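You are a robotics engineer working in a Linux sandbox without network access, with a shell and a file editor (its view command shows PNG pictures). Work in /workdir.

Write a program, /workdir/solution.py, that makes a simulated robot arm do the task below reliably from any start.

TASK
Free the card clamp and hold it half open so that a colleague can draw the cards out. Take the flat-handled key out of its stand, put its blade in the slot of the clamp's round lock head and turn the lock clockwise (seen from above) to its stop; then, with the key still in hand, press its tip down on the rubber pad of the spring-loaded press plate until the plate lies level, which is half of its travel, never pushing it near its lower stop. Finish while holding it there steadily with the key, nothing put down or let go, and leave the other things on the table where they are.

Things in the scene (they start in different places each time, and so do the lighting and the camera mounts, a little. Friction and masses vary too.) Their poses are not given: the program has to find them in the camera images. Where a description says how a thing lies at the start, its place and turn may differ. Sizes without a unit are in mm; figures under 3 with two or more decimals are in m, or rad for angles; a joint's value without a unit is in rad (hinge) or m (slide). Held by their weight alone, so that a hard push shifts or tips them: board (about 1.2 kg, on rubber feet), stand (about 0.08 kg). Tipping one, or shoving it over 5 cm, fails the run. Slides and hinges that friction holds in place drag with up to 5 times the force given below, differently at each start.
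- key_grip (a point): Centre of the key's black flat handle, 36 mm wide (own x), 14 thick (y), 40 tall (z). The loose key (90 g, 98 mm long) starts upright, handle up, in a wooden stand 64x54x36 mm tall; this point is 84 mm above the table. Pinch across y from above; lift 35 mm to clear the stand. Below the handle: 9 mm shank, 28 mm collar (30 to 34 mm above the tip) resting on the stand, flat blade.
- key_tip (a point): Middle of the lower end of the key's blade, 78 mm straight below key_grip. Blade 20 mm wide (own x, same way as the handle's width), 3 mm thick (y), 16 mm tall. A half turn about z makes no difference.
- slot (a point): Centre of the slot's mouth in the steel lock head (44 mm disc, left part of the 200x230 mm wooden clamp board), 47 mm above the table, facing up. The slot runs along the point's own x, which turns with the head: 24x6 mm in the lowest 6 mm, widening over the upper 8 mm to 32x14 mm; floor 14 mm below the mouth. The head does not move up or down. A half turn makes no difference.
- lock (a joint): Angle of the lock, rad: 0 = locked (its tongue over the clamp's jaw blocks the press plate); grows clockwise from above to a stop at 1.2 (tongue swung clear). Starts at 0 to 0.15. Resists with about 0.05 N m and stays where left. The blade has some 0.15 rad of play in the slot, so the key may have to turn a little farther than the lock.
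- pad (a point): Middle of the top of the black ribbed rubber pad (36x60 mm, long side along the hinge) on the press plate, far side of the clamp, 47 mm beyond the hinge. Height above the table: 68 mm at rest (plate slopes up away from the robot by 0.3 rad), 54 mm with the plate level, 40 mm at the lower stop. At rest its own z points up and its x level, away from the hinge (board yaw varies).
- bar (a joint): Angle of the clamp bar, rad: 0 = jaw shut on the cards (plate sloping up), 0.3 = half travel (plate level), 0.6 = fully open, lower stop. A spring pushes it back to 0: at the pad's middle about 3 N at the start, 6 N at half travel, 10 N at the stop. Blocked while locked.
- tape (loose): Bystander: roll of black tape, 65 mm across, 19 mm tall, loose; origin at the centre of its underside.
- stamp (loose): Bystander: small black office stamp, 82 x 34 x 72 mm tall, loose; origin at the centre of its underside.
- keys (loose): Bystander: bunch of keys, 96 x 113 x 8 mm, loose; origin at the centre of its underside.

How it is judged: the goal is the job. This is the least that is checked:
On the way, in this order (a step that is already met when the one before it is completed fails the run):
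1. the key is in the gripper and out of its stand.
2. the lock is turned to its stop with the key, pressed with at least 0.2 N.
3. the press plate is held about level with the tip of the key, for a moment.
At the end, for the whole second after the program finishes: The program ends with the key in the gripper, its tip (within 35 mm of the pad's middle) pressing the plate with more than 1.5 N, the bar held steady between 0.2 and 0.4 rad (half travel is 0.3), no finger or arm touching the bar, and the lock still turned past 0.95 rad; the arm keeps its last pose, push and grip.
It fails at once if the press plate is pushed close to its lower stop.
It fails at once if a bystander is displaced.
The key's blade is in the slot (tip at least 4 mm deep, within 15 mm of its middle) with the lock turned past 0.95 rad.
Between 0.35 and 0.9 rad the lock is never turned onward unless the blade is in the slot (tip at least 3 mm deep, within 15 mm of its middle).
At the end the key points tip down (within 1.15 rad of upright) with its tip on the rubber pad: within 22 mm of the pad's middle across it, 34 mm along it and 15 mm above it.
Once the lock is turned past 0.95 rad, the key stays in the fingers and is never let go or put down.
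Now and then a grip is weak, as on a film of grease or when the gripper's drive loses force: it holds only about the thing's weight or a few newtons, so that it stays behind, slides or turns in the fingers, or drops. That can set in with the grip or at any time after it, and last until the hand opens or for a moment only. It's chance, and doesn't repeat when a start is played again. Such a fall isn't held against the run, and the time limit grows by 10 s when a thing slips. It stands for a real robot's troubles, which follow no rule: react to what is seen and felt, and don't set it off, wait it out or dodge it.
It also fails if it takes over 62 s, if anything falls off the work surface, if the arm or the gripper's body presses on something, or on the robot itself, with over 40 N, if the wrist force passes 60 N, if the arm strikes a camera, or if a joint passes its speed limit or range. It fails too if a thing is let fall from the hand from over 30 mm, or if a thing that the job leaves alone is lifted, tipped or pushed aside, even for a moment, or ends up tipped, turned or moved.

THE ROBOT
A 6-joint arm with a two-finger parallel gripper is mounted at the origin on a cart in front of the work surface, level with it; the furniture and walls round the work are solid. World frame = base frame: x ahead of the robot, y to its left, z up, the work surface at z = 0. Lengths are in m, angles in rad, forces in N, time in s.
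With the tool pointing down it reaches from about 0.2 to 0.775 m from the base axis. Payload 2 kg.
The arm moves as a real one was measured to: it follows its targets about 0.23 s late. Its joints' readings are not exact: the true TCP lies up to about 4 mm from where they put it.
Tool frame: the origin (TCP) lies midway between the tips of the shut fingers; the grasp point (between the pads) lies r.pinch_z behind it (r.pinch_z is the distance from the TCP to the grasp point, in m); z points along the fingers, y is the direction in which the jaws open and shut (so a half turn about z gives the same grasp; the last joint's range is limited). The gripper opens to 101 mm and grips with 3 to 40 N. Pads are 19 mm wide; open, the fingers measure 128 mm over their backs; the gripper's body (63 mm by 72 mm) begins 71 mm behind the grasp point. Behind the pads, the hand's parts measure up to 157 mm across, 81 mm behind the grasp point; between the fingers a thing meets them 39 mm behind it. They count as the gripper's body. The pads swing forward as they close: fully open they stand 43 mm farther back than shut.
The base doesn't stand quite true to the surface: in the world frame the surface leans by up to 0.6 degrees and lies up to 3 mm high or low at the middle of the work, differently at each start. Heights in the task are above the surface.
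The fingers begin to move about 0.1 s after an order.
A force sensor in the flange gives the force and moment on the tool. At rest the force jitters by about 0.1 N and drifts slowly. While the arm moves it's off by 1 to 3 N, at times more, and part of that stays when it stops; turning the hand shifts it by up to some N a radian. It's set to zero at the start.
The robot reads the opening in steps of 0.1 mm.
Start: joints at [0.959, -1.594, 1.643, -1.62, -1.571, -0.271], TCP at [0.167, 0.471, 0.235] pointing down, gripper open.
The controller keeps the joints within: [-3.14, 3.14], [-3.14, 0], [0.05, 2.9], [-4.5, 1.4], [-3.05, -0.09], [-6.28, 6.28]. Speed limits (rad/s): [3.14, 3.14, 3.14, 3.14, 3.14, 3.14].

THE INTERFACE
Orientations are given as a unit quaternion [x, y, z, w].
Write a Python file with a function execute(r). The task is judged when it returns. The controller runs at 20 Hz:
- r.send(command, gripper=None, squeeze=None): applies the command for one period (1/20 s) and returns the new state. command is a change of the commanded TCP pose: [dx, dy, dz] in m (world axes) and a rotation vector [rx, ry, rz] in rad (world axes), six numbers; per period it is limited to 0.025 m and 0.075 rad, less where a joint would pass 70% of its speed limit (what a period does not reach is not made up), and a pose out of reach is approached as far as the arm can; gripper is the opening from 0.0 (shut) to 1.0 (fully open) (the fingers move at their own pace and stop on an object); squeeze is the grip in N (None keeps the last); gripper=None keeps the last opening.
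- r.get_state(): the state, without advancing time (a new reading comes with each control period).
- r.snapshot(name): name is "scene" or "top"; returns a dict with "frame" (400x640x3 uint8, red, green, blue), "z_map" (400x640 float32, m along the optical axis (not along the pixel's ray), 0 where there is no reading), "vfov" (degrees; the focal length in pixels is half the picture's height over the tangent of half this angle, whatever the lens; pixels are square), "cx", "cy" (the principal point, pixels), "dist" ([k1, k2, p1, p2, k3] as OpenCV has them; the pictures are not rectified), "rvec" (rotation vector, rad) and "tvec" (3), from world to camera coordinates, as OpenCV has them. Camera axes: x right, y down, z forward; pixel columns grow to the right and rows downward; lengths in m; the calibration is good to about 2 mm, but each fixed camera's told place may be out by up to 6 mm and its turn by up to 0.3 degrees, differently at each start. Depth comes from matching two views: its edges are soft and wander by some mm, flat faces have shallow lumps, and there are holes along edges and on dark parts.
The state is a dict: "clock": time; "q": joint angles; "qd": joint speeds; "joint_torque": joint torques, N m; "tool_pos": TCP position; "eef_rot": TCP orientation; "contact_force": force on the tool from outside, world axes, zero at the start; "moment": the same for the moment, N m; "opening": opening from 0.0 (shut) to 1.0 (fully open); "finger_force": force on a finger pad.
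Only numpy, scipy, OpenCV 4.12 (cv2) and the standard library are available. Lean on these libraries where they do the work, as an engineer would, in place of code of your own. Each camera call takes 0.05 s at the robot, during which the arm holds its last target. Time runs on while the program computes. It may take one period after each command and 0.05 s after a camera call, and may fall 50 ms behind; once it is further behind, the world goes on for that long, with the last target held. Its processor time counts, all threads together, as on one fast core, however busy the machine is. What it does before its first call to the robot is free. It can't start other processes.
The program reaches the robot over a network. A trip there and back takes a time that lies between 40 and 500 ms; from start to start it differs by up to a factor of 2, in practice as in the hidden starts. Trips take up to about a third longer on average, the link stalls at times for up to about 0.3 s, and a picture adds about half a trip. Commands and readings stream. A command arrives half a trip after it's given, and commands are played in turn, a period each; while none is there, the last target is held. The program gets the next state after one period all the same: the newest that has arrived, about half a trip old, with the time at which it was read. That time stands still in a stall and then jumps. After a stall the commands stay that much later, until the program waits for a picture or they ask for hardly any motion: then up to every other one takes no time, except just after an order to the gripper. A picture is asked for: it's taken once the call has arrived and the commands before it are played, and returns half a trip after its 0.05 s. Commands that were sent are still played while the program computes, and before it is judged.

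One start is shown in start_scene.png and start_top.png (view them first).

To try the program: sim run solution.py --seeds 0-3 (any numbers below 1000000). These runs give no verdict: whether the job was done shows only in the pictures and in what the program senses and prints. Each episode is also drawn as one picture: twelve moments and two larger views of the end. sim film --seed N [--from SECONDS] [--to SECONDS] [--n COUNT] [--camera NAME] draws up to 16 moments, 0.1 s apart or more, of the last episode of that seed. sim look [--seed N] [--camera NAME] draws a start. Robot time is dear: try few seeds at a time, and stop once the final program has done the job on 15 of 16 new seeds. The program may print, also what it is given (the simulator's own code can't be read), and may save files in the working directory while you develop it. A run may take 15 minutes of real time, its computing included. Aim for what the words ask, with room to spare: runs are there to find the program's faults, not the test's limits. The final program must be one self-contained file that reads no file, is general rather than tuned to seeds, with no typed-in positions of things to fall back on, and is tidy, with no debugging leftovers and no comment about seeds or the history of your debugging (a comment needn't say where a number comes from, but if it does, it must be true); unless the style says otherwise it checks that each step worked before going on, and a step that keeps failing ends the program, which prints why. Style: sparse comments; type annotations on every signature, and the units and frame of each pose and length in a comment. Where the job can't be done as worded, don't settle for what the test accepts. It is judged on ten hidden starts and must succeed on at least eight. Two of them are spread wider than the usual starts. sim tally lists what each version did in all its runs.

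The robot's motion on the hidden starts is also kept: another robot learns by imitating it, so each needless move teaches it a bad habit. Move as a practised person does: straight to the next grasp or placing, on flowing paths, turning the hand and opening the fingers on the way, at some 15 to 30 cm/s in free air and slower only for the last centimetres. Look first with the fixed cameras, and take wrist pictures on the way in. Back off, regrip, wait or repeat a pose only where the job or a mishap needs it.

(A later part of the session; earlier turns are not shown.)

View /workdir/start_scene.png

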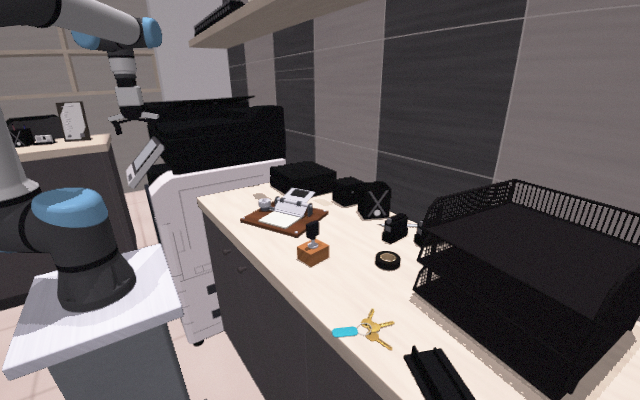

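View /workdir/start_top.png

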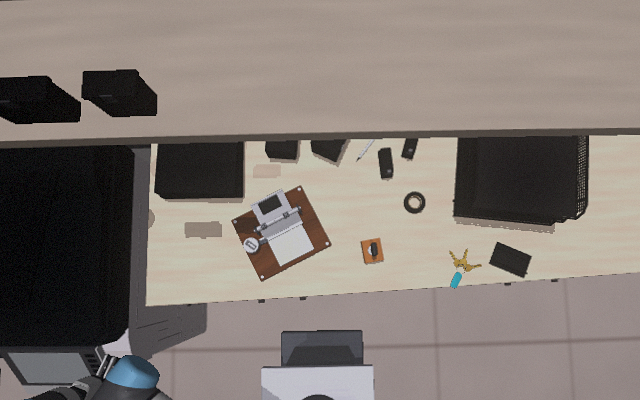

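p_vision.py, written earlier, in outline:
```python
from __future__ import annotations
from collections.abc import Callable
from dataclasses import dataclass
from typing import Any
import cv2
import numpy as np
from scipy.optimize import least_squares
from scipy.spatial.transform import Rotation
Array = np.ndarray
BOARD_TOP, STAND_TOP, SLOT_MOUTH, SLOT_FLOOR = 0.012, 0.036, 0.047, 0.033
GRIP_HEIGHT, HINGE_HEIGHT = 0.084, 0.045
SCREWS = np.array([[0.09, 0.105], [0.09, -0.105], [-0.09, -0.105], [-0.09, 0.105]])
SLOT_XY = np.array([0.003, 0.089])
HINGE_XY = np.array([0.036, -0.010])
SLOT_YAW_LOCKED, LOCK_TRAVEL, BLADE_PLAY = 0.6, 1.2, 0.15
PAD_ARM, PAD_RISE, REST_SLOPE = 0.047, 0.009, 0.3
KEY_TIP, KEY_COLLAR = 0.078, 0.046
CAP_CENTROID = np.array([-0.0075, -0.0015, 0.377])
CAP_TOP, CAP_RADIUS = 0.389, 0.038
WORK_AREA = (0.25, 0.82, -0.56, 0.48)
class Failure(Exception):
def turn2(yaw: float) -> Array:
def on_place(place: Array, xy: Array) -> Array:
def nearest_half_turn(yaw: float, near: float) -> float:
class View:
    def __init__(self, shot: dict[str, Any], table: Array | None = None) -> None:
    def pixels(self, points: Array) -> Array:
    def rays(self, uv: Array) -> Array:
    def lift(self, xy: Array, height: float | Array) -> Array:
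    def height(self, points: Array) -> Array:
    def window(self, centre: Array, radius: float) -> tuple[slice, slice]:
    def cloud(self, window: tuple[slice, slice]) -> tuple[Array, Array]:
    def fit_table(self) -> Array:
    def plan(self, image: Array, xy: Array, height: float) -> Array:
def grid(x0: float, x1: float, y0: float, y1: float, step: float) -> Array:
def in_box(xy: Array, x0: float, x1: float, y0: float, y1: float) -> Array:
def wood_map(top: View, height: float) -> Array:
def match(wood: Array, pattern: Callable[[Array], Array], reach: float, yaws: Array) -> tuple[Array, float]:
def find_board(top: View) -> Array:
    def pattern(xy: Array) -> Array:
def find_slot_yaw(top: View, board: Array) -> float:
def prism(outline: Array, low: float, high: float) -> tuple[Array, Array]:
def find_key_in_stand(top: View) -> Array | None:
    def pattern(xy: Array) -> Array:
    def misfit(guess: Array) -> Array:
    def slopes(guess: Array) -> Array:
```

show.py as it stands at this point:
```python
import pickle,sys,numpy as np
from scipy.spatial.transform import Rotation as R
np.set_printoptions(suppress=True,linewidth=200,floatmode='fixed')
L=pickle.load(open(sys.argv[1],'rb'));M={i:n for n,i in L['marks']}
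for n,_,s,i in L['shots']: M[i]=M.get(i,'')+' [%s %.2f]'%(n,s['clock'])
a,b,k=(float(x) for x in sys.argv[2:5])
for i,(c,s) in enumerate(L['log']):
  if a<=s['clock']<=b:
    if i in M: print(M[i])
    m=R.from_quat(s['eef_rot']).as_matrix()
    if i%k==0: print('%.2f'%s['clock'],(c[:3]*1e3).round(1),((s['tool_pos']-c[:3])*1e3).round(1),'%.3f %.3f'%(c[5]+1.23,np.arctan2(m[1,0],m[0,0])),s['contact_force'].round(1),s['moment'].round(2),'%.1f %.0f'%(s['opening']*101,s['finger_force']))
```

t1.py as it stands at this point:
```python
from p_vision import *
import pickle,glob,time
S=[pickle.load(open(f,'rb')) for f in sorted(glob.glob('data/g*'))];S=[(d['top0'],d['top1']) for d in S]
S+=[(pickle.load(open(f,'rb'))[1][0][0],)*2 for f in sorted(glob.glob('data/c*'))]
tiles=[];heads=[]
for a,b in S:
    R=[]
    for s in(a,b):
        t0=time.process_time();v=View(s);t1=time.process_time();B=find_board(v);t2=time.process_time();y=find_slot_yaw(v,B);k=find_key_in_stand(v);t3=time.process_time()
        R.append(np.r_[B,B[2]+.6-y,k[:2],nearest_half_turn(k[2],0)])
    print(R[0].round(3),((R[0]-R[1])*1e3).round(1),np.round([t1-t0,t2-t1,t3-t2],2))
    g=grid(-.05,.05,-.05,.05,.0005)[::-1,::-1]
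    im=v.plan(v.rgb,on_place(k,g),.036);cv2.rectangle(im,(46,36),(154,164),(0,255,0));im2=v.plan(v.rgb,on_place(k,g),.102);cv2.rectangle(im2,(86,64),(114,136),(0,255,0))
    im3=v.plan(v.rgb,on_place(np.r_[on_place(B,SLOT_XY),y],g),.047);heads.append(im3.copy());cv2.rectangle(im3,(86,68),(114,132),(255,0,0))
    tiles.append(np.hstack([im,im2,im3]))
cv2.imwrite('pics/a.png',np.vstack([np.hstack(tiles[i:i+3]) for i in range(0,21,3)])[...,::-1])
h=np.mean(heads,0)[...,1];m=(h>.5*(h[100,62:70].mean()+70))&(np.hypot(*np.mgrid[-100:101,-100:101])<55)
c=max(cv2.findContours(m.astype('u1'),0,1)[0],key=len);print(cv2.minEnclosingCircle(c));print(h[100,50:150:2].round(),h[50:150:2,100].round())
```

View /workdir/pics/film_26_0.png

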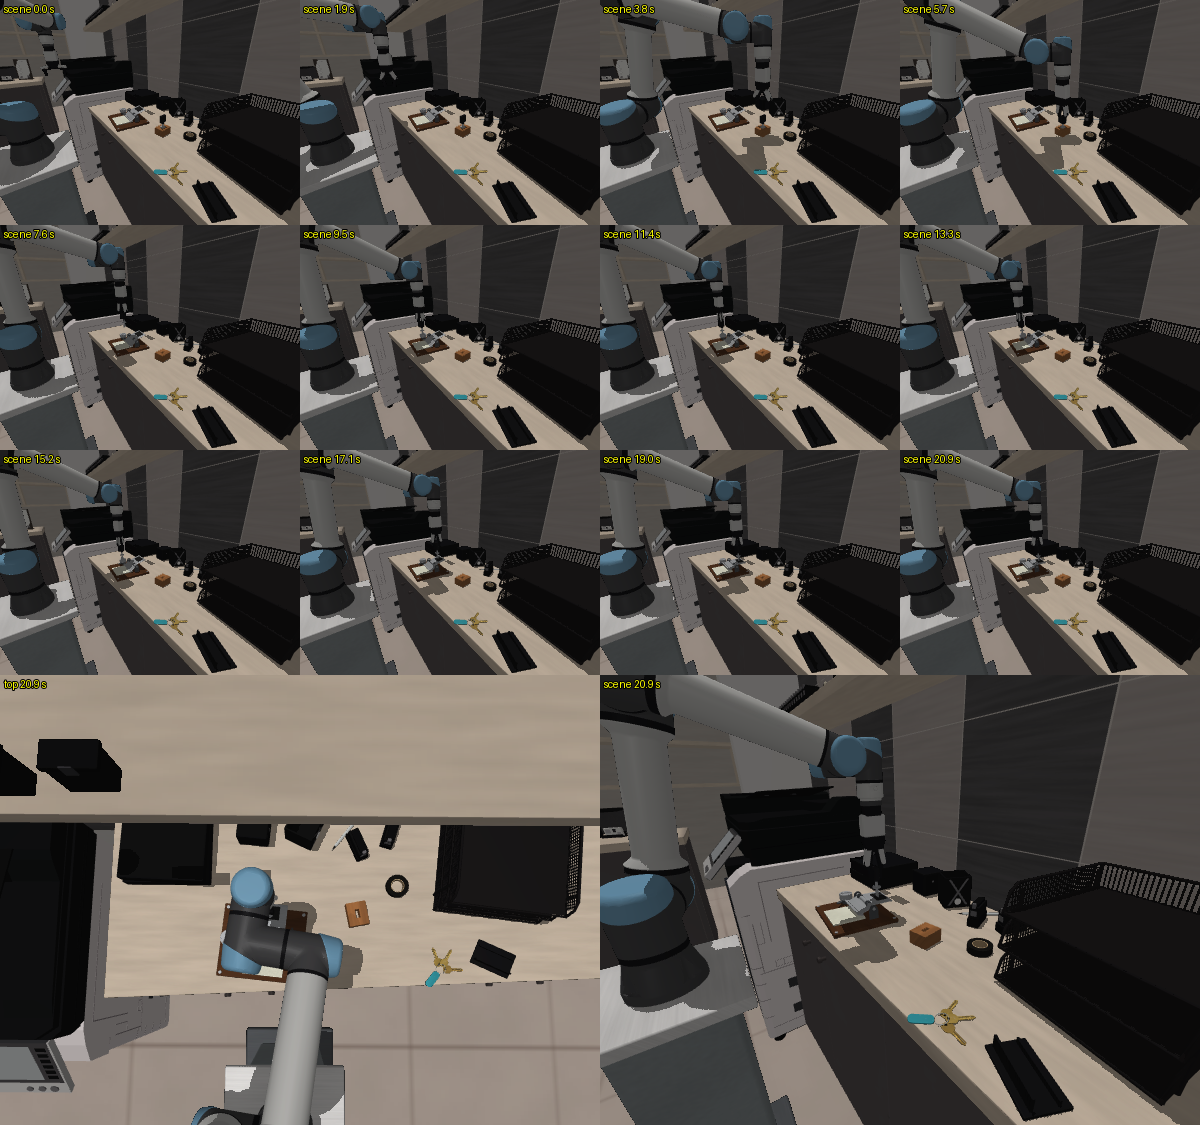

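```bash
cd /workdir; sed -i "s/,floatmode='fixed'//" show.py; cat > show.py <<'E'
import pickle,sys,numpy as np
from scipy.spatial.transform import Rotation as R
L=pickle.load(open(sys.argv[1],'rb'));M={i:n for n,i in L['marks']}
for n,_,s,i in L['shots']: M[i]=M.get(i,'')+' [%s %.2f]'%(n,s['clock'])
a,b,k=(float(x) for x in sys.argv[2:5]);f=lambda v,p:' '.join(p%x for x in v)
for i,(c,s) in enumerate(L['log']):
  if a<=s['clock']<=b:
    if i in M: print(M[i])
    m=R.from_quat(s['eef_rot']).as_matrix()
    if i%k==0: print('%.2f'%s['clock'],f(c[:3]*1e3,'%.1f'),'|',f((s['tool_pos']-c[:3])*1e3,'%.1f'),'| %.2f %.2f |'%(c[5]+1.23,np.arctan2(m[1,0],m[0,0])),f(s['contact_force'],'%.1f'),'|',f(s['moment'],'%.2f'),'| %.1f %.0f'%(s['opening']*101,s['finger_force']))
E
python3 show.py data/r14600209631.pkl 4.5 30 4; python3 show.py data/r14601178300.pkl 8 16 4
cat > t2.py <<'E'
from p_vision import *
import pickle,glob
for f in sorted(glob.glob('data/r*')):
  L=pickle.load(open(f,'rb'));S=[s for _,s in L['log']]+[x[2] for x in L['shots']];S.sort(key=lambda s:s['clock']);T=[s['clock'] for s in S]
  for n,sh,st,i in L['shots'][2:]:
    if n!='top':continue
    v=View(sh,np.zeros(3));o=[]
    for lat in(0,.05,.1,.15):
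      p=np.array([np.interp(st['clock']-lat,T,[s['tool_pos'][k] for s in S]) for k in range(3)])
      x=camera_shift(v,dict(st,tool_pos=p));o.append(None if x is None else (x*1e3).round(1).tolist())
    print(o)
  print()
E
python3 t2.py
```

```text
4.57 588.1 -262.5 95.9 | -1.7 5.1 30.6 | -0.30 -0.30 | -4.1 1.0 0.9 | 0.03 0.02 -0.02 | 50.0 0
4.77 588.7 -264.5 72.9 | -1.2 4.0 36.8 | -0.30 -0.30 | -4.2 0.6 0.5 | -0.00 0.01 -0.03 | 50.0 0
4.97 588.8 -264.6 63.6 | -0.4 1.4 23.9 | -0.30 -0.30 | -5.0 -0.6 0.4 | -0.02 0.02 -0.03 | 50.0 0
close
5.17 588.8 -264.6 63.6 | -0.1 0.3 6.9 | -0.30 -0.30 | -4.8 0.6 0.2 | -0.02 0.02 -0.03 | 50.0 0
5.37 588.8 -264.6 63.6 | -0.0 0.1 1.3 | -0.30 -0.30 | -4.6 0.7 0.3 | -0.02 0.01 -0.03 | 46.0 0
5.57 588.8 -264.6 63.6 | -0.0 0.0 0.2 | -0.30 -0.30 | -4.4 0.9 0.7 | -0.02 0.00 -0.04 | 20.6 0
5.77 588.8 -264.6 63.6 | 0.2 -0.1 0.4 | -0.30 -0.30 | -5.6 1.3 3.8 | 0.13 0.17 -0.04 | 13.2 31
5.97 588.8 -264.6 63.6 | 0.0 -0.0 0.0 | -0.30 -0.30 | -5.1 0.9 0.7 | -0.02 -0.01 -0.05 | 15.1 3
lift
6.17 588.8 -264.6 74.1 | 0.0 -0.0 -10.5 | -0.30 -0.30 | -5.0 0.5 0.6 | -0.01 0.00 -0.03 | 15.1 3
6.37 588.8 -264.6 112.6 | -0.1 0.1 -45.3 | -0.30 -0.30 | -5.2 0.6 -1.7 | -0.05 0.03 -0.04 | 14.0 3
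6.57 586.7 -243.8 163.6 | 2.2 -20.8 -74.0 | -0.29 -0.30 | -5.3 1.4 -1.1 | 0.01 0.03 -0.02 | 13.9 3
6.77 581.0 -188.1 174.0 | 7.8 -69.4 -40.9 | -0.20 -0.29 | -4.8 -1.1 0.7 | -0.17 0.00 -0.03 | 0.0 0
6.97 575.1 -130.4 174.3 | 10.2 -89.9 -10.2 | -0.04 -0.25 | -6.5 0.9 1.9 | -0.07 0.03 -0.03 | -0.0 0
7.17 569.2 -72.7 174.6 | 10.8 -94.0 -2.1 | 0.15 -0.14 | -5.2 2.0 -0.3 | -0.02 0.03 -0.01 | -0.0 0
7.37 563.3 -15.0 175.0 | 11.0 -94.7 -0.7 | 0.36 0.03 | -5.5 -1.0 1.3 | -0.01 0.01 -0.02 | -0.0 0
7.57 557.4 42.7 175.3 | 11.0 -94.9 -0.5 | 0.53 0.23 | -4.5 -1.7 -0.7 | -0.00 0.01 -0.01 | -0.0 0
7.77 551.5 100.4 175.6 | 11.1 -95.0 -0.5 | 0.65 0.42 | -2.5 -2.8 1.8 | -0.01 0.01 -0.00 | -0.0 0
7.97 545.8 156.3 173.4 | 10.9 -93.3 2.0 | 0.67 0.57 | -1.0 0.2 0.5 | -0.00 -0.01 -0.01 | -0.0 0
8.17 542.6 187.7 149.2 | 8.3 -67.7 25.8 | 0.67 0.65 | -1.2 -1.4 0.1 | 0.05 0.00 -0.01 | -0.0 0
8.37 542.1 193.0 126.7 | 3.8 -27.3 36.3 | 0.67 0.67 | -2.6 0.2 1.6 | 0.12 0.02 0.01 | -0.0 0
8.57 542.1 193.1 121.1 | 1.1 -6.7 19.4 | 0.67 0.67 | -1.9 -0.0 -0.6 | 0.06 0.00 0.01 | -0.0 0
insert [top 8.78] [scene 8.99]
9.19 539.3 197.9 113.7 | 2.7 -4.8 7.5 | 0.67 0.67 | -1.5 -0.8 0.6 | -0.02 0.00 -0.00 | -0.0 0
9.39 538.4 199.5 110.4 | 2.5 -4.2 7.3 | 0.67 0.67 | -2.0 -0.7 -0.2 | -0.02 0.00 0.01 | -0.0 0
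9.59 538.4 199.5 107.4 | 0.6 -1.1 5.3 | 0.67 0.67 | -1.7 -0.2 0.6 | 0.02 0.02 -0.00 | -0.0 0
9.79 538.4 199.5 104.4 | 0.1 -0.2 5.0 | 0.67 0.67 | -1.8 -1.0 1.0 | -0.00 0.01 0.00 | -0.0 0
9.99 538.4 199.5 101.4 | 0.0 -0.0 5.0 | 0.67 0.67 | -2.1 -0.7 -0.2 | -0.01 0.00 0.01 | -0.0 0
10.19 538.4 199.5 98.4 | 0.0 -0.0 4.9 | 0.67 0.67 | -1.3 -0.1 0.7 | -0.00 0.00 0.00 | -0.0 0
10.39 538.4 199.5 96.6 | 0.0 -0.0 3.7 | 0.67 0.67 | -1.6 -0.6 0.2 | -0.01 -0.01 0.01 | -0.0 0
10.59 538.4 199.5 94.6 | -0.0 -0.0 3.2 | 0.67 0.67 | -1.4 -0.4 0.2 | 0.00 -0.01 -0.01 | -0.0 0
10.79 538.4 199.5 92.6 | 0.0 -0.0 3.3 | 0.67 0.67 | -1.5 -0.4 0.5 | -0.01 -0.01 -0.01 | -0.0 0
10.99 538.4 199.5 90.6 | 0.0 -0.0 3.3 | 0.67 0.67 | -1.1 -0.7 0.3 | -0.00 -0.01 0.01 | -0.0 0
11.19 538.4 199.5 88.6 | 0.0 -0.0 3.3 | 0.67 0.67 | -1.7 -0.3 0.5 | 0.00 -0.00 -0.02 | -0.0 0
hit
11.39 538.4 199.5 87.1 | 0.0 -0.0 2.8 | 0.67 0.67 | -1.1 -0.7 0.0 | -0.00 -0.01 -0.01 | -0.0 0
11.59 538.4 199.5 87.1 | -0.0 0.0 0.9 | 0.67 0.67 | -1.8 -0.8 0.2 | -0.01 -0.01 0.01 | -0.0 0
11.79 538.4 199.5 87.1 | -0.0 0.0 0.2 | 0.67 0.67 | -1.5 -0.7 0.0 | -0.01 0.00 -0.01 | -0.0 0
11.99 538.4 199.5 88.1 | -0.0 -0.0 -1.0 | 0.67 0.67 | -1.2 -1.1 0.4 | -0.01 0.00 0.01 | -0.0 0
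12.19 538.4 199.5 90.1 | -0.1 -0.0 -2.8 | 0.67 0.67 | -1.8 -0.5 0.2 | 0.00 -0.00 0.00 | -0.0 0
12.39 538.4 199.5 90.1 | 0.0 0.0 -0.9 | 0.67 0.67 | -1.3 -0.9 -0.0 | -0.00 -0.00 0.00 | -0.0 0
12.59 538.4 199.5 90.1 | 0.0 0.0 -0.2 | 0.67 0.67 | -1.6 -0.0 0.3 | -0.00 -0.00 -0.01 | -0.0 0
turn
12.79 538.4 199.5 90.1 | 0.0 -0.0 -0.0 | 0.54 0.67 | -1.9 -0.3 0.4 | -0.01 0.00 -0.01 | -0.0 0
12.99 538.4 199.5 90.1 | 0.0 -0.0 -0.0 | 0.36 0.62 | -1.1 -1.4 0.3 | -0.01 -0.00 0.00 | -0.0 0
13.19 538.4 199.5 90.1 | -0.0 -0.0 -0.0 | 0.18 0.47 | -2.7 -0.1 0.2 | -0.01 0.01 -0.00 | -0.0 0
13.39 538.4 199.5 90.1 | 0.0 -0.0 -0.0 | -0.00 0.29 | -3.3 0.4 -0.7 | -0.00 0.01 -0.00 | -0.0 0
13.59 538.4 199.5 90.1 | 0.0 0.0 -0.0 | -0.17 0.12 | -3.9 -1.2 -0.5 | -0.00 0.03 -0.01 | -0.0 0
13.79 538.4 199.5 90.1 | -0.0 -0.0 -0.0 | -0.30 -0.06 | -3.4 -0.2 -0.3 | -0.01 0.02 -0.03 | -0.0 0
13.99 538.4 199.5 90.1 | 0.0 0.0 -0.0 | -0.37 -0.21 | -3.7 0.4 0.1 | 0.00 0.01 -0.04 | -0.0 0
14.19 538.4 199.5 90.1 | 0.0 -0.0 -0.0 | -0.43 -0.32 | -3.7 0.3 1.3 | 0.00 0.02 -0.04 | -0.0 0
14.39 538.4 199.5 90.1 | -0.0 -0.0 -0.0 | -0.46 -0.39 | -4.9 0.8 0.1 | 0.00 0.03 -0.05 | -0.0 0
14.59 538.4 199.5 90.1 | 0.0 -0.0 -0.0 | -0.49 -0.44 | -4.8 1.4 -0.4 | 0.01 0.02 -0.02 | -0.0 0
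14.79 538.4 199.5 90.1 | 0.0 0.0 -0.0 | -0.52 -0.47 | -4.5 0.8 -0.0 | 0.00 0.03 -0.05 | -0.0 0
14.99 538.4 199.5 90.1 | 0.0 -0.0 -0.0 | -0.55 -0.50 | -5.0 1.4 0.2 | 0.00 0.02 -0.04 | -0.0 0
15.19 538.4 199.5 90.1 | 0.0 -0.0 -0.0 | -0.58 -0.53 | -5.3 1.0 -0.5 | 0.01 0.03 -0.04 | -0.0 0
15.39 538.4 199.5 90.1 | -0.0 0.0 -0.0 | -0.61 -0.56 | -4.9 1.2 0.1 | 0.01 0.03 -0.05 | -0.0 0
15.59 538.4 199.5 90.1 | 0.0 0.0 -0.0 | -0.64 -0.59 | -5.4 1.4 -0.4 | 0.00 0.04 -0.05 | -0.0 0
15.79 538.4 199.5 90.1 | 0.0 -0.0 -0.0 | -0.67 -0.62 | -5.1 1.9 -0.4 | 0.02 0.03 -0.06 | -0.0 0
stop
15.99 538.4 199.5 90.1 | 0.0 0.0 -0.0 | -0.68 -0.65 | -5.4 1.4 -0.2 | 0.00 0.04 -0.05 | -0.0 0
16.19 538.4 199.5 90.1 | -0.0 0.0 -0.0 | -0.68 -0.67 | -5.3 1.5 -0.0 | 0.02 0.02 -0.06 | -0.0 0
 [scene 16.55]
16.60 538.4 199.5 90.1 | -0.0 -0.0 -0.0 | -0.65 -0.68 | -5.4 1.7 -0.1 | -0.01 0.02 -0.06 | -0.0 0
out
16.80 538.4 199.5 91.9 | -0.0 -0.0 -1.8 | -0.56 -0.67 | -5.4 1.7 -0.1 | 0.01 0.01 -0.07 | -0.0 0
17.00 539.1 199.0 112.7 | -0.8 0.6 -22.1 | -0.56 -0.60 | -5.2 1.6 0.2 | 0.01 0.01 -0.05 | -0.0 0
17.20 544.8 194.2 135.6 | -6.2 5.1 -34.6 | -0.56 -0.57 | -5.3 2.1 -1.6 | 0.03 0.04 -0.04 | -0.0 0
17.40 557.9 183.2 152.2 | -16.3 13.9 -30.9 | -0.66 -0.56 | -5.4 0.7 -1.0 | 0.02 0.05 -0.05 | -0.0 0
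17.60 575.6 168.4 159.2 | -25.2 21.5 -18.1 | -0.89 -0.60 | -6.1 2.0 0.4 | 0.05 0.05 -0.05 | -0.0 0
17.80 594.1 152.9 160.0 | -29.1 24.8 -6.3 | -1.14 -0.76 | -5.7 2.3 -0.2 | 0.01 0.04 -0.06 | -0.0 0
18.00 612.5 137.4 157.7 | -30.1 25.6 1.1 | -1.32 -0.99 | -5.7 3.2 0.4 | 0.01 0.02 -0.07 | -0.0 0
18.20 629.3 123.4 147.9 | -28.5 24.2 11.0 | -1.35 -1.20 | -4.6 4.0 0.9 | 0.02 0.03 -0.07 | -0.0 0
18.40 633.7 119.7 134.8 | -15.2 13.0 19.2 | -1.35 -1.31 | -3.9 3.4 0.2 | -0.00 0.01 -0.10 | -0.0 0
press [scene 18.71]
18.81 633.7 119.7 132.4 | -0.8 0.6 3.1 | -1.35 -1.35 | -5.0 4.1 -0.0 | -0.00 0.03 -0.09 | -0.0 0
19.01 634.0 119.8 129.4 | -0.4 0.0 4.3 | -1.35 -1.35 | -5.3 3.8 0.5 | 0.01 0.04 -0.09 | -0.0 0
19.21 634.5 119.9 126.4 | -0.6 -0.1 4.8 | -1.35 -1.35 | -5.4 3.9 0.3 | 0.00 0.02 -0.09 | -0.0 0
19.41 635.1 120.0 123.5 | -0.9 -0.2 4.8 | -1.35 -1.35 | -4.8 3.8 0.2 | 0.01 0.01 -0.08 | -0.0 0
19.61 635.8 120.2 120.6 | -1.1 -0.2 4.8 | -1.35 -1.35 | -5.5 3.9 0.4 | 0.00 0.03 -0.09 | -0.0 0
19.81 636.6 120.4 117.7 | -1.3 -0.3 4.8 | -1.35 -1.35 | -4.9 3.3 0.3 | 0.01 0.03 -0.10 | -0.0 0
20.01 637.5 120.6 114.8 | -1.4 -0.3 4.7 | -1.35 -1.35 | -5.3 4.1 0.2 | 0.03 0.03 -0.10 | -0.0 0
20.21 638.3 120.8 112.4 | -1.4 -0.3 4.4 | -1.35 -1.35 | -5.4 4.4 0.5 | 0.00 0.02 -0.09 | -0.0 0
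20.41 638.3 120.8 112.4 | -0.5 -0.1 1.6 | -1.35 -1.35 | -5.2 4.3 -0.1 | 0.02 0.01 -0.09 | -0.0 0
20.61 638.3 120.8 112.4 | -0.1 -0.0 0.3 | -1.35 -1.35 | -5.3 3.7 0.2 | 0.01 0.02 -0.08 | -0.0 0
20.81 638.3 120.8 112.4 | -0.0 -0.0 0.1 | -1.35 -1.35 | -5.2 3.6 0.6 | 0.00 0.02 -0.10 | -0.0 0
21.01 638.3 120.8 112.4 | -0.0 -0.0 0.0 | -1.35 -1.35 | -5.3 3.7 0.3 | 0.01 0.02 -0.09 | -0.0 0
21.21 638.3 120.8 112.4 | -0.0 -0.0 -0.0 | -1.35 -1.35 | -5.2 3.7 0.7 | 0.01 0.03 -0.08 | -0.0 0
8.18 629.9 72.6 110.7 | 0.6 -5.2 8.7 | -0.17 -0.17 | -1.5 -1.4 -0.1 | -0.03 -0.01 -0.02 | 13.6 16
8.38 629.8 72.9 108.6 | 0.2 -2.3 5.3 | -0.17 -0.17 | -1.8 -0.7 -0.9 | 0.01 -0.01 -0.03 | 13.6 16
8.57 629.8 72.9 105.6 | 0.0 -0.5 4.5 | -0.17 -0.17 | -1.2 -1.2 -1.2 | 0.01 -0.01 -0.01 | 13.6 16
8.78 629.8 72.9 102.6 | -0.0 -0.1 4.4 | -0.17 -0.17 | -1.3 -1.3 -0.5 | 0.00 -0.01 -0.03 | 13.6 16
8.97 629.8 72.9 99.6 | -0.0 -0.0 4.4 | -0.17 -0.17 | -1.1 -1.1 -0.4 | 0.01 -0.01 -0.01 | 13.6 16
9.18 629.8 72.9 96.6 | -0.0 0.0 4.4 | -0.17 -0.17 | -1.3 -0.8 -0.8 | 0.00 -0.01 -0.01 | 13.6 16
9.38 629.8 72.9 95.1 | -0.0 -0.1 3.0 | -0.17 -0.17 | -1.6 -2.1 0.6 | -0.48 0.06 -0.02 | 13.6 16
9.57 629.8 72.9 93.1 | 0.0 -0.4 3.0 | -0.17 -0.17 | -1.8 -3.7 -0.1 | -0.90 0.11 -0.03 | 13.7 17
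9.78 629.8 72.9 91.1 | -0.0 -0.4 2.9 | -0.17 -0.17 | -1.8 -3.4 0.0 | -0.91 0.13 -0.03 | 13.7 16
9.97 629.8 72.9 89.1 | -0.1 -0.4 2.9 | -0.17 -0.17 | -1.5 -3.8 0.1 | -0.93 0.13 -0.03 | 13.7 16
10.18 629.8 72.9 87.1 | 0.1 -0.4 3.1 | -0.17 -0.17 | -1.8 -2.9 1.8 | -0.85 0.16 -0.03 | 13.9 16
hit
10.38 629.8 72.9 86.1 | 0.1 -0.3 2.1 | -0.17 -0.17 | -2.2 -2.7 2.0 | -0.71 0.13 -0.03 | 14.1 16
10.57 629.8 72.9 86.1 | 0.1 -0.3 0.6 | -0.17 -0.17 | -1.6 -2.4 1.7 | -0.59 0.10 -0.03 | 14.3 16
10.78 629.8 72.9 86.1 | 0.1 -0.3 0.3 | -0.17 -0.17 | -1.7 -2.1 2.1 | -0.56 0.10 -0.01 | 14.3 16
10.97 629.8 72.9 88.1 | 0.1 -0.3 -1.8 | -0.17 -0.17 | -1.4 -2.5 2.1 | -0.57 0.11 -0.02 | 14.3 16
11.18 629.8 72.9 89.1 | -0.1 -0.2 -2.1 | -0.17 -0.17 | -1.7 -2.1 -0.8 | -0.54 0.08 -0.02 | 14.3 16
11.38 629.8 72.9 89.1 | -0.1 -0.2 -0.6 | -0.17 -0.17 | -1.8 -2.4 -0.9 | -0.51 0.07 -0.01 | 14.3 16
11.57 629.8 72.9 89.1 | -0.1 -0.2 -0.2 | -0.17 -0.17 | -1.5 -2.5 -0.8 | -0.51 0.05 -0.03 | 14.3 16
turn
11.78 629.8 72.9 89.1 | -0.1 -0.2 -0.1 | -0.35 -0.18 | -1.5 -1.9 -0.6 | -0.49 0.06 -0.01 | 14.3 16
11.97 629.8 72.9 89.1 | -0.1 -0.3 -0.1 | -0.53 -0.28 | -1.4 -2.4 0.0 | -0.79 0.17 -0.01 | 14.3 17
12.18 629.8 72.9 89.1 | -0.1 -0.4 -0.1 | -0.71 -0.45 | -2.1 -2.2 -1.2 | -0.79 0.29 0.11 | 14.4 17
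12.38 629.8 72.9 89.1 | -0.0 -0.1 -0.0 | -0.89 -0.62 | -1.8 -0.4 -0.8 | -0.08 -0.10 0.19 | 14.8 16
12.57 629.8 72.9 89.1 | 0.1 0.2 0.0 | -1.05 -0.80 | 0.2 1.0 -1.4 | 0.52 -0.64 0.19 | 14.8 16
12.78 629.8 72.9 89.1 | 0.4 0.4 0.1 | -1.16 -0.97 | 1.6 2.8 -0.7 | 0.81 -1.20 0.20 | 15.0 16
12.97 629.8 72.9 89.1 | 0.5 0.3 0.2 | -1.23 -1.10 | 1.6 1.8 -0.7 | 0.77 -1.49 0.21 | 15.2 16
13.18 629.8 72.9 89.1 | 0.6 0.3 0.3 | -1.28 -1.19 | 2.0 1.6 -0.5 | 0.70 -1.67 0.21 | 15.4 16
13.38 629.8 72.9 89.1 | 0.6 0.3 0.3 | -1.31 -1.25 | 2.7 1.7 -0.9 | 0.65 -1.78 0.21 | 15.5 16
13.57 629.8 72.9 89.1 | 0.7 0.2 0.4 | -1.34 -1.29 | 2.2 1.6 -0.8 | 0.59 -1.84 0.21 | 15.6 16
13.78 629.8 72.9 89.1 | 0.6 0.2 0.3 | -1.37 -1.33 | 2.5 1.8 0.0 | 0.49 -1.67 0.21 | 15.6 16
13.97 629.8 72.9 89.1 | 0.7 0.2 0.4 | -1.40 -1.36 | 2.4 1.6 -0.3 | 0.48 -1.79 0.21 | 15.6 16
14.18 629.8 72.9 89.1 | 0.7 0.2 0.4 | -1.43 -1.39 | 2.8 1.6 -0.1 | 0.44 -1.86 0.21 | 15.6 16
14.38 629.8 72.9 89.1 | 0.7 0.2 0.4 | -1.46 -1.42 | 2.5 1.0 -0.2 | 0.37 -1.75 0.19 | 15.6 16
14.57 629.8 72.9 89.1 | 0.7 0.1 0.4 | -1.49 -1.45 | 2.0 1.6 0.2 | 0.34 -1.78 0.20 | 15.6 16
14.78 629.8 72.9 89.1 | 0.7 0.1 0.4 | -1.52 -1.48 | 2.2 1.5 0.1 | 0.29 -1.87 0.20 | 15.6 16
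stop
14.97 629.8 72.9 89.1 | 0.7 0.1 0.4 | -1.52 -1.51 | 2.2 0.8 -0.1 | 0.25 -1.92 0.20 | 15.6 16
15.18 629.8 72.9 89.1 | 0.7 0.1 0.4 | -1.52 -1.52 | 2.2 1.7 -0.4 | 0.22 -1.94 0.22 | 15.6 16
 [scene 15.44]
15.54 629.8 72.9 89.1 | 0.7 0.1 0.4 | -1.46 -1.52 | 2.3 1.4 -0.2 | 0.23 -1.97 0.21 | 15.6 16
out
15.74 629.8 72.9 94.3 | 0.7 0.0 -4.9 | -1.40 -1.49 | 2.5 1.2 0.5 | 0.17 -1.83 0.15 | 15.5 14
15.94 629.9 71.0 117.6 | 0.2 1.9 -25.5 | -1.40 -1.43 | 1.9 1.4 -1.2 | 0.10 -1.25 0.11 | 14.6 14
[[-4.8, -1.8, -6.1], [-5.6, -0.3, -2.8], [-6.4, 1.2, 0.5], [-7.2, 2.6, 3.8]]
[[-8.2, 3.3, -8.3], [-7.8, 1.8, -4.4], [-7.3, 0.3, -0.4], [-6.9, -1.2, 3.6]]
[[-5.8, 1.0, -2.6], [-5.8, 1.0, -2.6], [-5.8, 1.0, -2.6], [-5.8, 1.0, -2.6]]

[[2.7, -8.0, -6.3], [1.7, -6.0, -2.6], [0.6, -4.1, 1.1], [-0.4, -2.1, 4.8]]
[[-0.9, -1.6, -6.1], [-0.7, -2.9, -2.6], [-0.5, -4.2, 0.9], [-0.3, -5.5, 4.4]]
[[1.7, -4.6, -2.4], [1.7, -4.6, -2.4], [1.7, -4.6, -2.4], [1.7, -4.6, -2.4]]

[[-5.2, -3.0, -8.8], [-5.9, -1.7, -5.7], [-6.5, -0.3, -2.7], [-7.2, 1.1, 0.4]]
[[-5.9, 3.0, -10.0], [-6.4, 1.7, -6.4], [-6.8, 0.5, -2.8], [-7.3, -0.8, 0.8]]
[[-6.1, -0.5, -5.2], [-6.1, -0.5, -5.2], [-6.1, -0.5, -5.2], [-6.1, -0.5, -5.2]]
```

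```bash
cd /workdir; python3 show.py data/r14601178300.pkl 4.3 6.6 2; python3 show.py data/r14601178300.pkl 16 22 6;python3 show.py data/r14600209631.pkl 5.5 6.9 1; cat > zoom.py <<'E'
from p_vision import *
import pickle,sys
rows=[]
for f in sys.argv[1:]:
  L=pickle.load(open(f,'rb'));t=[]
  sc=[x for x in L['shots'][2:] if x[0]=='scene'][-4:];tp=[x for x in L['shots'] if x[0]=='top'][-1:]
  for n,sh,st,i in sc+tp:
    v=View(sh,np.zeros(3));u,w=v.pixels(st['tool_pos']-[0,0,.04]).astype(int);k=30 if n=='scene' else 90
    im=np.pad(sh['frame'],((k,k),(k,k),(0,0)))[w:w+2*k,u:u+2*k,::-1];im=cv2.resize(np.uint8(255*(im/255)**.7),(360,360),interpolation=cv2.INTER_CUBIC)
    cv2.putText(im,'%.1f'%st['clock'],(5,20),0,.6,(0,255,255));t.append(im)
  rows.append(np.hstack(t+[np.zeros((360,360,3),'u1')]*(5-len(t))))
cv2.imwrite('pics/a.png',np.vstack(rows))
E
python3 zoom.py data/r*
```

View /workdir/pics/a.png

View /workdir/pics/film_26_1.png

```text
4.34 516.6 -200.0 77.9 | 2.9 1.5 33.5 | 0.17 0.17 | -0.3 -0.7 0.5 | -0.00 -0.01 -0.02 | 50.0 0
4.44 516.3 -200.1 68.0 | 2.2 1.0 32.7 | 0.17 0.17 | -0.9 -0.8 0.2 | -0.00 -0.01 -0.01 | 50.0 0
4.54 516.2 -200.2 62.5 | 1.4 0.5 26.7 | 0.17 0.17 | -1.9 -1.1 0.5 | -0.01 -0.01 -0.02 | 50.0 0
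4.64 516.2 -200.2 61.3 | 0.8 0.2 17.2 | 0.17 0.17 | -0.8 -1.2 1.0 | -0.01 -0.01 -0.02 | 50.0 0
4.74 516.2 -200.2 61.3 | 0.3 0.1 9.0 | 0.17 0.17 | -0.5 -1.1 0.3 | -0.00 -0.01 -0.01 | 50.0 0
close
4.84 516.2 -200.2 61.3 | 0.1 0.1 4.2 | 0.17 0.17 | -0.7 0.1 -0.1 | -0.01 -0.01 -0.01 | 50.0 0
4.94 516.2 -200.2 61.3 | 0.0 0.0 1.8 | 0.17 0.17 | -0.9 -1.0 0.1 | -0.00 -0.02 -0.01 | 47.9 0
5.04 516.2 -200.2 61.3 | 0.0 0.0 0.8 | 0.17 0.17 | -1.4 -0.7 -0.3 | 0.00 -0.02 -0.02 | 35.4 0
5.14 516.2 -200.2 61.3 | 0.0 0.0 0.3 | 0.17 0.17 | -1.0 -0.9 0.5 | -0.00 -0.01 -0.01 | 22.6 0
5.24 516.2 -200.2 61.3 | 0.2 -0.1 0.4 | 0.17 0.17 | -1.6 -0.5 3.1 | 0.09 0.11 -0.01 | 13.2 31
5.34 516.2 -200.2 61.3 | 0.2 -0.1 0.4 | 0.17 0.17 | -1.9 -0.6 5.1 | 0.15 0.20 -0.01 | 13.2 31
5.44 516.2 -200.2 61.3 | 0.1 -0.1 0.3 | 0.17 0.17 | -1.1 -0.9 2.3 | -0.10 -0.07 -0.02 | 13.5 19
5.54 516.2 -200.2 61.3 | 0.1 -0.1 0.2 | 0.17 0.17 | -1.2 -1.1 1.9 | -0.08 -0.08 -0.02 | 13.6 16
5.64 516.2 -200.2 61.3 | 0.1 -0.1 0.2 | 0.17 0.17 | -0.8 -1.0 2.2 | -0.09 -0.09 -0.02 | 13.6 16
lift
5.74 516.2 -200.2 66.5 | 0.1 -0.1 -5.1 | 0.17 0.17 | -0.9 -0.9 2.1 | -0.10 -0.08 -0.02 | 13.6 16
5.84 516.2 -200.2 78.8 | -0.0 -0.0 -17.2 | 0.17 0.17 | -1.0 -0.7 -0.5 | -0.00 -0.01 -0.03 | 13.6 16
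5.94 516.2 -200.2 98.0 | -0.2 0.1 -34.0 | 0.17 0.17 | -1.5 -1.0 -1.4 | 0.01 -0.02 -0.01 | 13.6 16
6.04 516.5 -199.4 124.3 | -0.5 -0.7 -52.9 | 0.17 0.17 | -1.5 0.2 -1.3 | 0.00 -0.01 -0.00 | 13.6 16
6.14 520.4 -190.4 151.2 | -4.2 -9.8 -66.7 | 0.16 0.17 | -1.7 -0.9 -2.1 | -0.00 -0.01 -0.01 | 13.6 16
6.24 529.5 -169.2 167.9 | -12.6 -30.5 -64.0 | 0.13 0.17 | -2.1 -2.1 -1.6 | -0.07 0.03 -0.02 | 13.6 16
6.34 540.7 -142.9 172.1 | -21.3 -52.2 -45.1 | 0.09 0.16 | -1.7 -0.1 -1.1 | -0.16 0.06 -0.02 | 13.6 16
6.44 552.1 -116.3 172.5 | -27.0 -66.6 -25.1 | 0.04 0.14 | -0.6 -0.9 0.5 | -0.14 0.05 -0.01 | 13.6 16
6.54 563.5 -89.6 172.9 | -30.1 -74.0 -12.4 | -0.01 0.12 | 0.8 -2.2 -0.2 | -0.06 0.02 -0.01 | 13.6 16
16.14 630.2 61.2 139.5 | -0.2 10.7 -31.7 | -1.41 -1.41 | -3.6 0.7 -1.3 | 0.01 -0.01 -0.01 | 12.9 40
16.44 631.1 30.3 157.0 | -0.6 28.6 -18.5 | -1.67 -1.44 | -2.3 1.1 -1.1 | 0.04 -0.02 -0.01 | 12.9 40
16.74 632.2 -5.9 158.5 | -0.8 35.1 -3.2 | -2.04 -1.69 | -3.7 0.4 0.5 | -0.00 -0.03 -0.01 | 12.9 40
17.04 633.2 -40.8 150.2 | -0.8 34.6 7.4 | -2.19 -2.03 | -1.8 1.6 0.0 | -0.02 -0.03 0.01 | 12.9 40
17.34 633.5 -51.4 132.5 | -0.2 12.1 15.3 | -2.19 -2.17 | -1.9 2.6 -0.3 | -0.08 -0.02 0.00 | 12.9 40
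press [scene 17.56]
17.81 633.7 -51.5 128.7 | -0.2 0.4 3.8 | -2.19 -2.19 | -2.0 1.6 -0.2 | -0.02 -0.02 0.01 | 12.9 40
18.11 634.3 -51.9 124.3 | -0.2 0.2 4.8 | -2.19 -2.19 | -1.2 1.0 4.3 | -0.27 -0.31 0.00 | 12.9 41
18.41 635.1 -52.5 119.9 | -0.3 0.3 5.0 | -2.19 -2.19 | -0.3 0.5 5.9 | -0.49 -0.63 -0.00 | 12.9 41
18.71 636.2 -53.3 115.6 | -0.4 0.4 5.1 | -2.19 -2.19 | -0.4 0.4 6.6 | -0.48 -0.62 0.01 | 12.9 41
19.01 637.3 -54.1 111.3 | -0.6 0.6 5.0 | -2.19 -2.19 | -1.8 1.2 6.7 | -0.15 -0.20 0.01 | 12.9 42
19.31 637.4 -54.2 111.0 | 0.1 0.2 1.5 | -2.19 -2.19 | -3.1 2.4 7.9 | 0.39 0.43 0.01 | 12.9 42
19.61 637.4 -54.2 111.0 | 0.3 0.1 0.8 | -2.19 -2.19 | -3.6 2.7 7.9 | 0.51 0.59 -0.00 | 12.9 42
19.91 637.4 -54.2 111.0 | 0.3 0.1 0.7 | -2.19 -2.19 | -3.5 2.5 7.8 | 0.53 0.60 0.01 | 12.9 42
5.52 588.8 -264.6 63.6 | -0.0 0.0 0.4 | -0.30 -0.30 | -4.6 0.5 0.6 | -0.02 0.02 -0.04 | 26.9 0
5.57 588.8 -264.6 63.6 | -0.0 0.0 0.2 | -0.30 -0.30 | -4.4 0.9 0.7 | -0.02 0.00 -0.04 | 20.6 0
5.62 588.8 -264.6 63.6 | 0.0 -0.0 0.2 | -0.30 -0.30 | -5.7 0.8 4.9 | 0.02 0.22 -0.03 | 14.4 8
5.67 588.8 -264.6 63.6 | 0.2 -0.1 0.4 | -0.30 -0.30 | -5.4 0.9 3.7 | 0.10 0.12 -0.04 | 13.2 31
5.72 588.8 -264.6 63.6 | 0.2 -0.1 0.4 | -0.30 -0.30 | -5.2 1.2 3.7 | 0.10 0.16 -0.03 | 13.2 31
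5.77 588.8 -264.6 63.6 | 0.2 -0.1 0.4 | -0.30 -0.30 | -5.6 1.3 3.8 | 0.13 0.17 -0.04 | 13.2 31
5.82 588.8 -264.6 63.6 | 0.2 -0.1 0.4 | -0.30 -0.30 | -5.1 0.9 2.5 | 0.01 0.08 -0.04 | 13.2 31
5.87 588.8 -264.6 63.6 | 0.1 -0.0 0.2 | -0.30 -0.30 | -4.4 0.9 0.0 | 0.01 -0.00 -0.05 | 14.3 7
5.92 588.8 -264.6 63.6 | 0.0 -0.0 0.1 | -0.30 -0.30 | -4.9 0.4 0.4 | -0.01 -0.02 -0.04 | 15.0 3
5.97 588.8 -264.6 63.6 | 0.0 -0.0 0.0 | -0.30 -0.30 | -5.1 0.9 0.7 | -0.02 -0.01 -0.05 | 15.1 3
6.02 588.8 -264.6 63.6 | 0.0 -0.0 0.0 | -0.30 -0.30 | -4.8 0.9 0.5 | -0.01 -0.01 -0.03 | 15.1 3
lift
6.07 588.8 -264.6 65.3 | 0.0 -0.0 -1.7 | -0.30 -0.30 | -4.9 0.8 0.5 | 0.01 -0.01 -0.04 | 15.1 3
6.12 588.8 -264.6 68.8 | 0.0 -0.0 -5.2 | -0.30 -0.30 | -4.9 0.8 0.7 | -0.01 -0.01 -0.04 | 15.1 3
6.17 588.8 -264.6 74.1 | 0.0 -0.0 -10.5 | -0.30 -0.30 | -5.0 0.5 0.6 | -0.01 0.00 -0.03 | 15.1 3
6.22 588.8 -264.6 81.1 | 0.0 -0.0 -17.4 | -0.30 -0.30 | -4.8 0.8 0.2 | -0.05 -0.02 -0.04 | 15.1 3
6.27 588.8 -264.6 89.8 | -0.1 0.0 -25.8 | -0.30 -0.30 | -5.1 0.8 -0.0 | -0.03 0.02 -0.02 | 15.1 3
6.32 588.8 -264.6 100.3 | -0.1 0.0 -35.2 | -0.30 -0.30 | -5.4 0.8 0.8 | 0.05 0.03 -0.05 | 14.1 1
6.37 588.8 -264.6 112.6 | -0.1 0.1 -45.3 | -0.30 -0.30 | -5.2 0.6 -1.7 | -0.05 0.03 -0.04 | 14.0 3
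6.42 588.7 -263.8 126.5 | -0.1 -0.7 -55.9 | -0.30 -0.30 | -4.5 1.1 -0.6 | -0.05 0.04 -0.04 | 14.0 3
6.47 588.4 -260.6 140.6 | 0.3 -4.0 -65.3 | -0.30 -0.30 | -4.5 0.6 -1.9 | -0.03 0.02 -0.04 | 14.0 3
6.52 587.7 -254.0 153.5 | 1.0 -10.6 -71.8 | -0.30 -0.30 | -4.9 0.1 -1.2 | -0.01 0.04 -0.03 | 13.9 3
6.57 586.7 -243.8 163.6 | 2.2 -20.8 -74.0 | -0.29 -0.30 | -5.3 1.4 -1.1 | 0.01 0.03 -0.02 | 13.9 3
6.62 585.4 -230.9 170.0 | 3.6 -33.5 -70.9 | -0.28 -0.30 | -4.9 1.2 -2.1 | -0.01 0.01 -0.03 | 13.9 3
6.67 583.9 -216.9 173.1 | 5.1 -46.8 -63.1 | -0.26 -0.30 | -5.4 -1.0 0.3 | -0.09 0.02 -0.03 | 8.9 0
6.72 582.4 -202.5 173.9 | 6.5 -59.1 -52.3 | -0.23 -0.30 | -6.1 -2.8 0.7 | -0.15 0.01 -0.03 | 0.7 0
6.77 581.0 -188.1 174.0 | 7.8 -69.4 -40.9 | -0.20 -0.29 | -4.8 -1.1 0.7 | -0.17 0.00 -0.03 | 0.0 0
6.82 579.5 -173.6 174.1 | 8.7 -77.4 -30.4 | -0.17 -0.29 | -4.7 -0.1 -2.2 | -0.15 0.03 -0.03 | -0.0 0
6.87 578.0 -159.2 174.2 | 9.4 -83.2 -21.7 | -0.13 -0.28 | -3.2 0.6 0.5 | -0.14 0.01 -0.04 | -0.0 0
```

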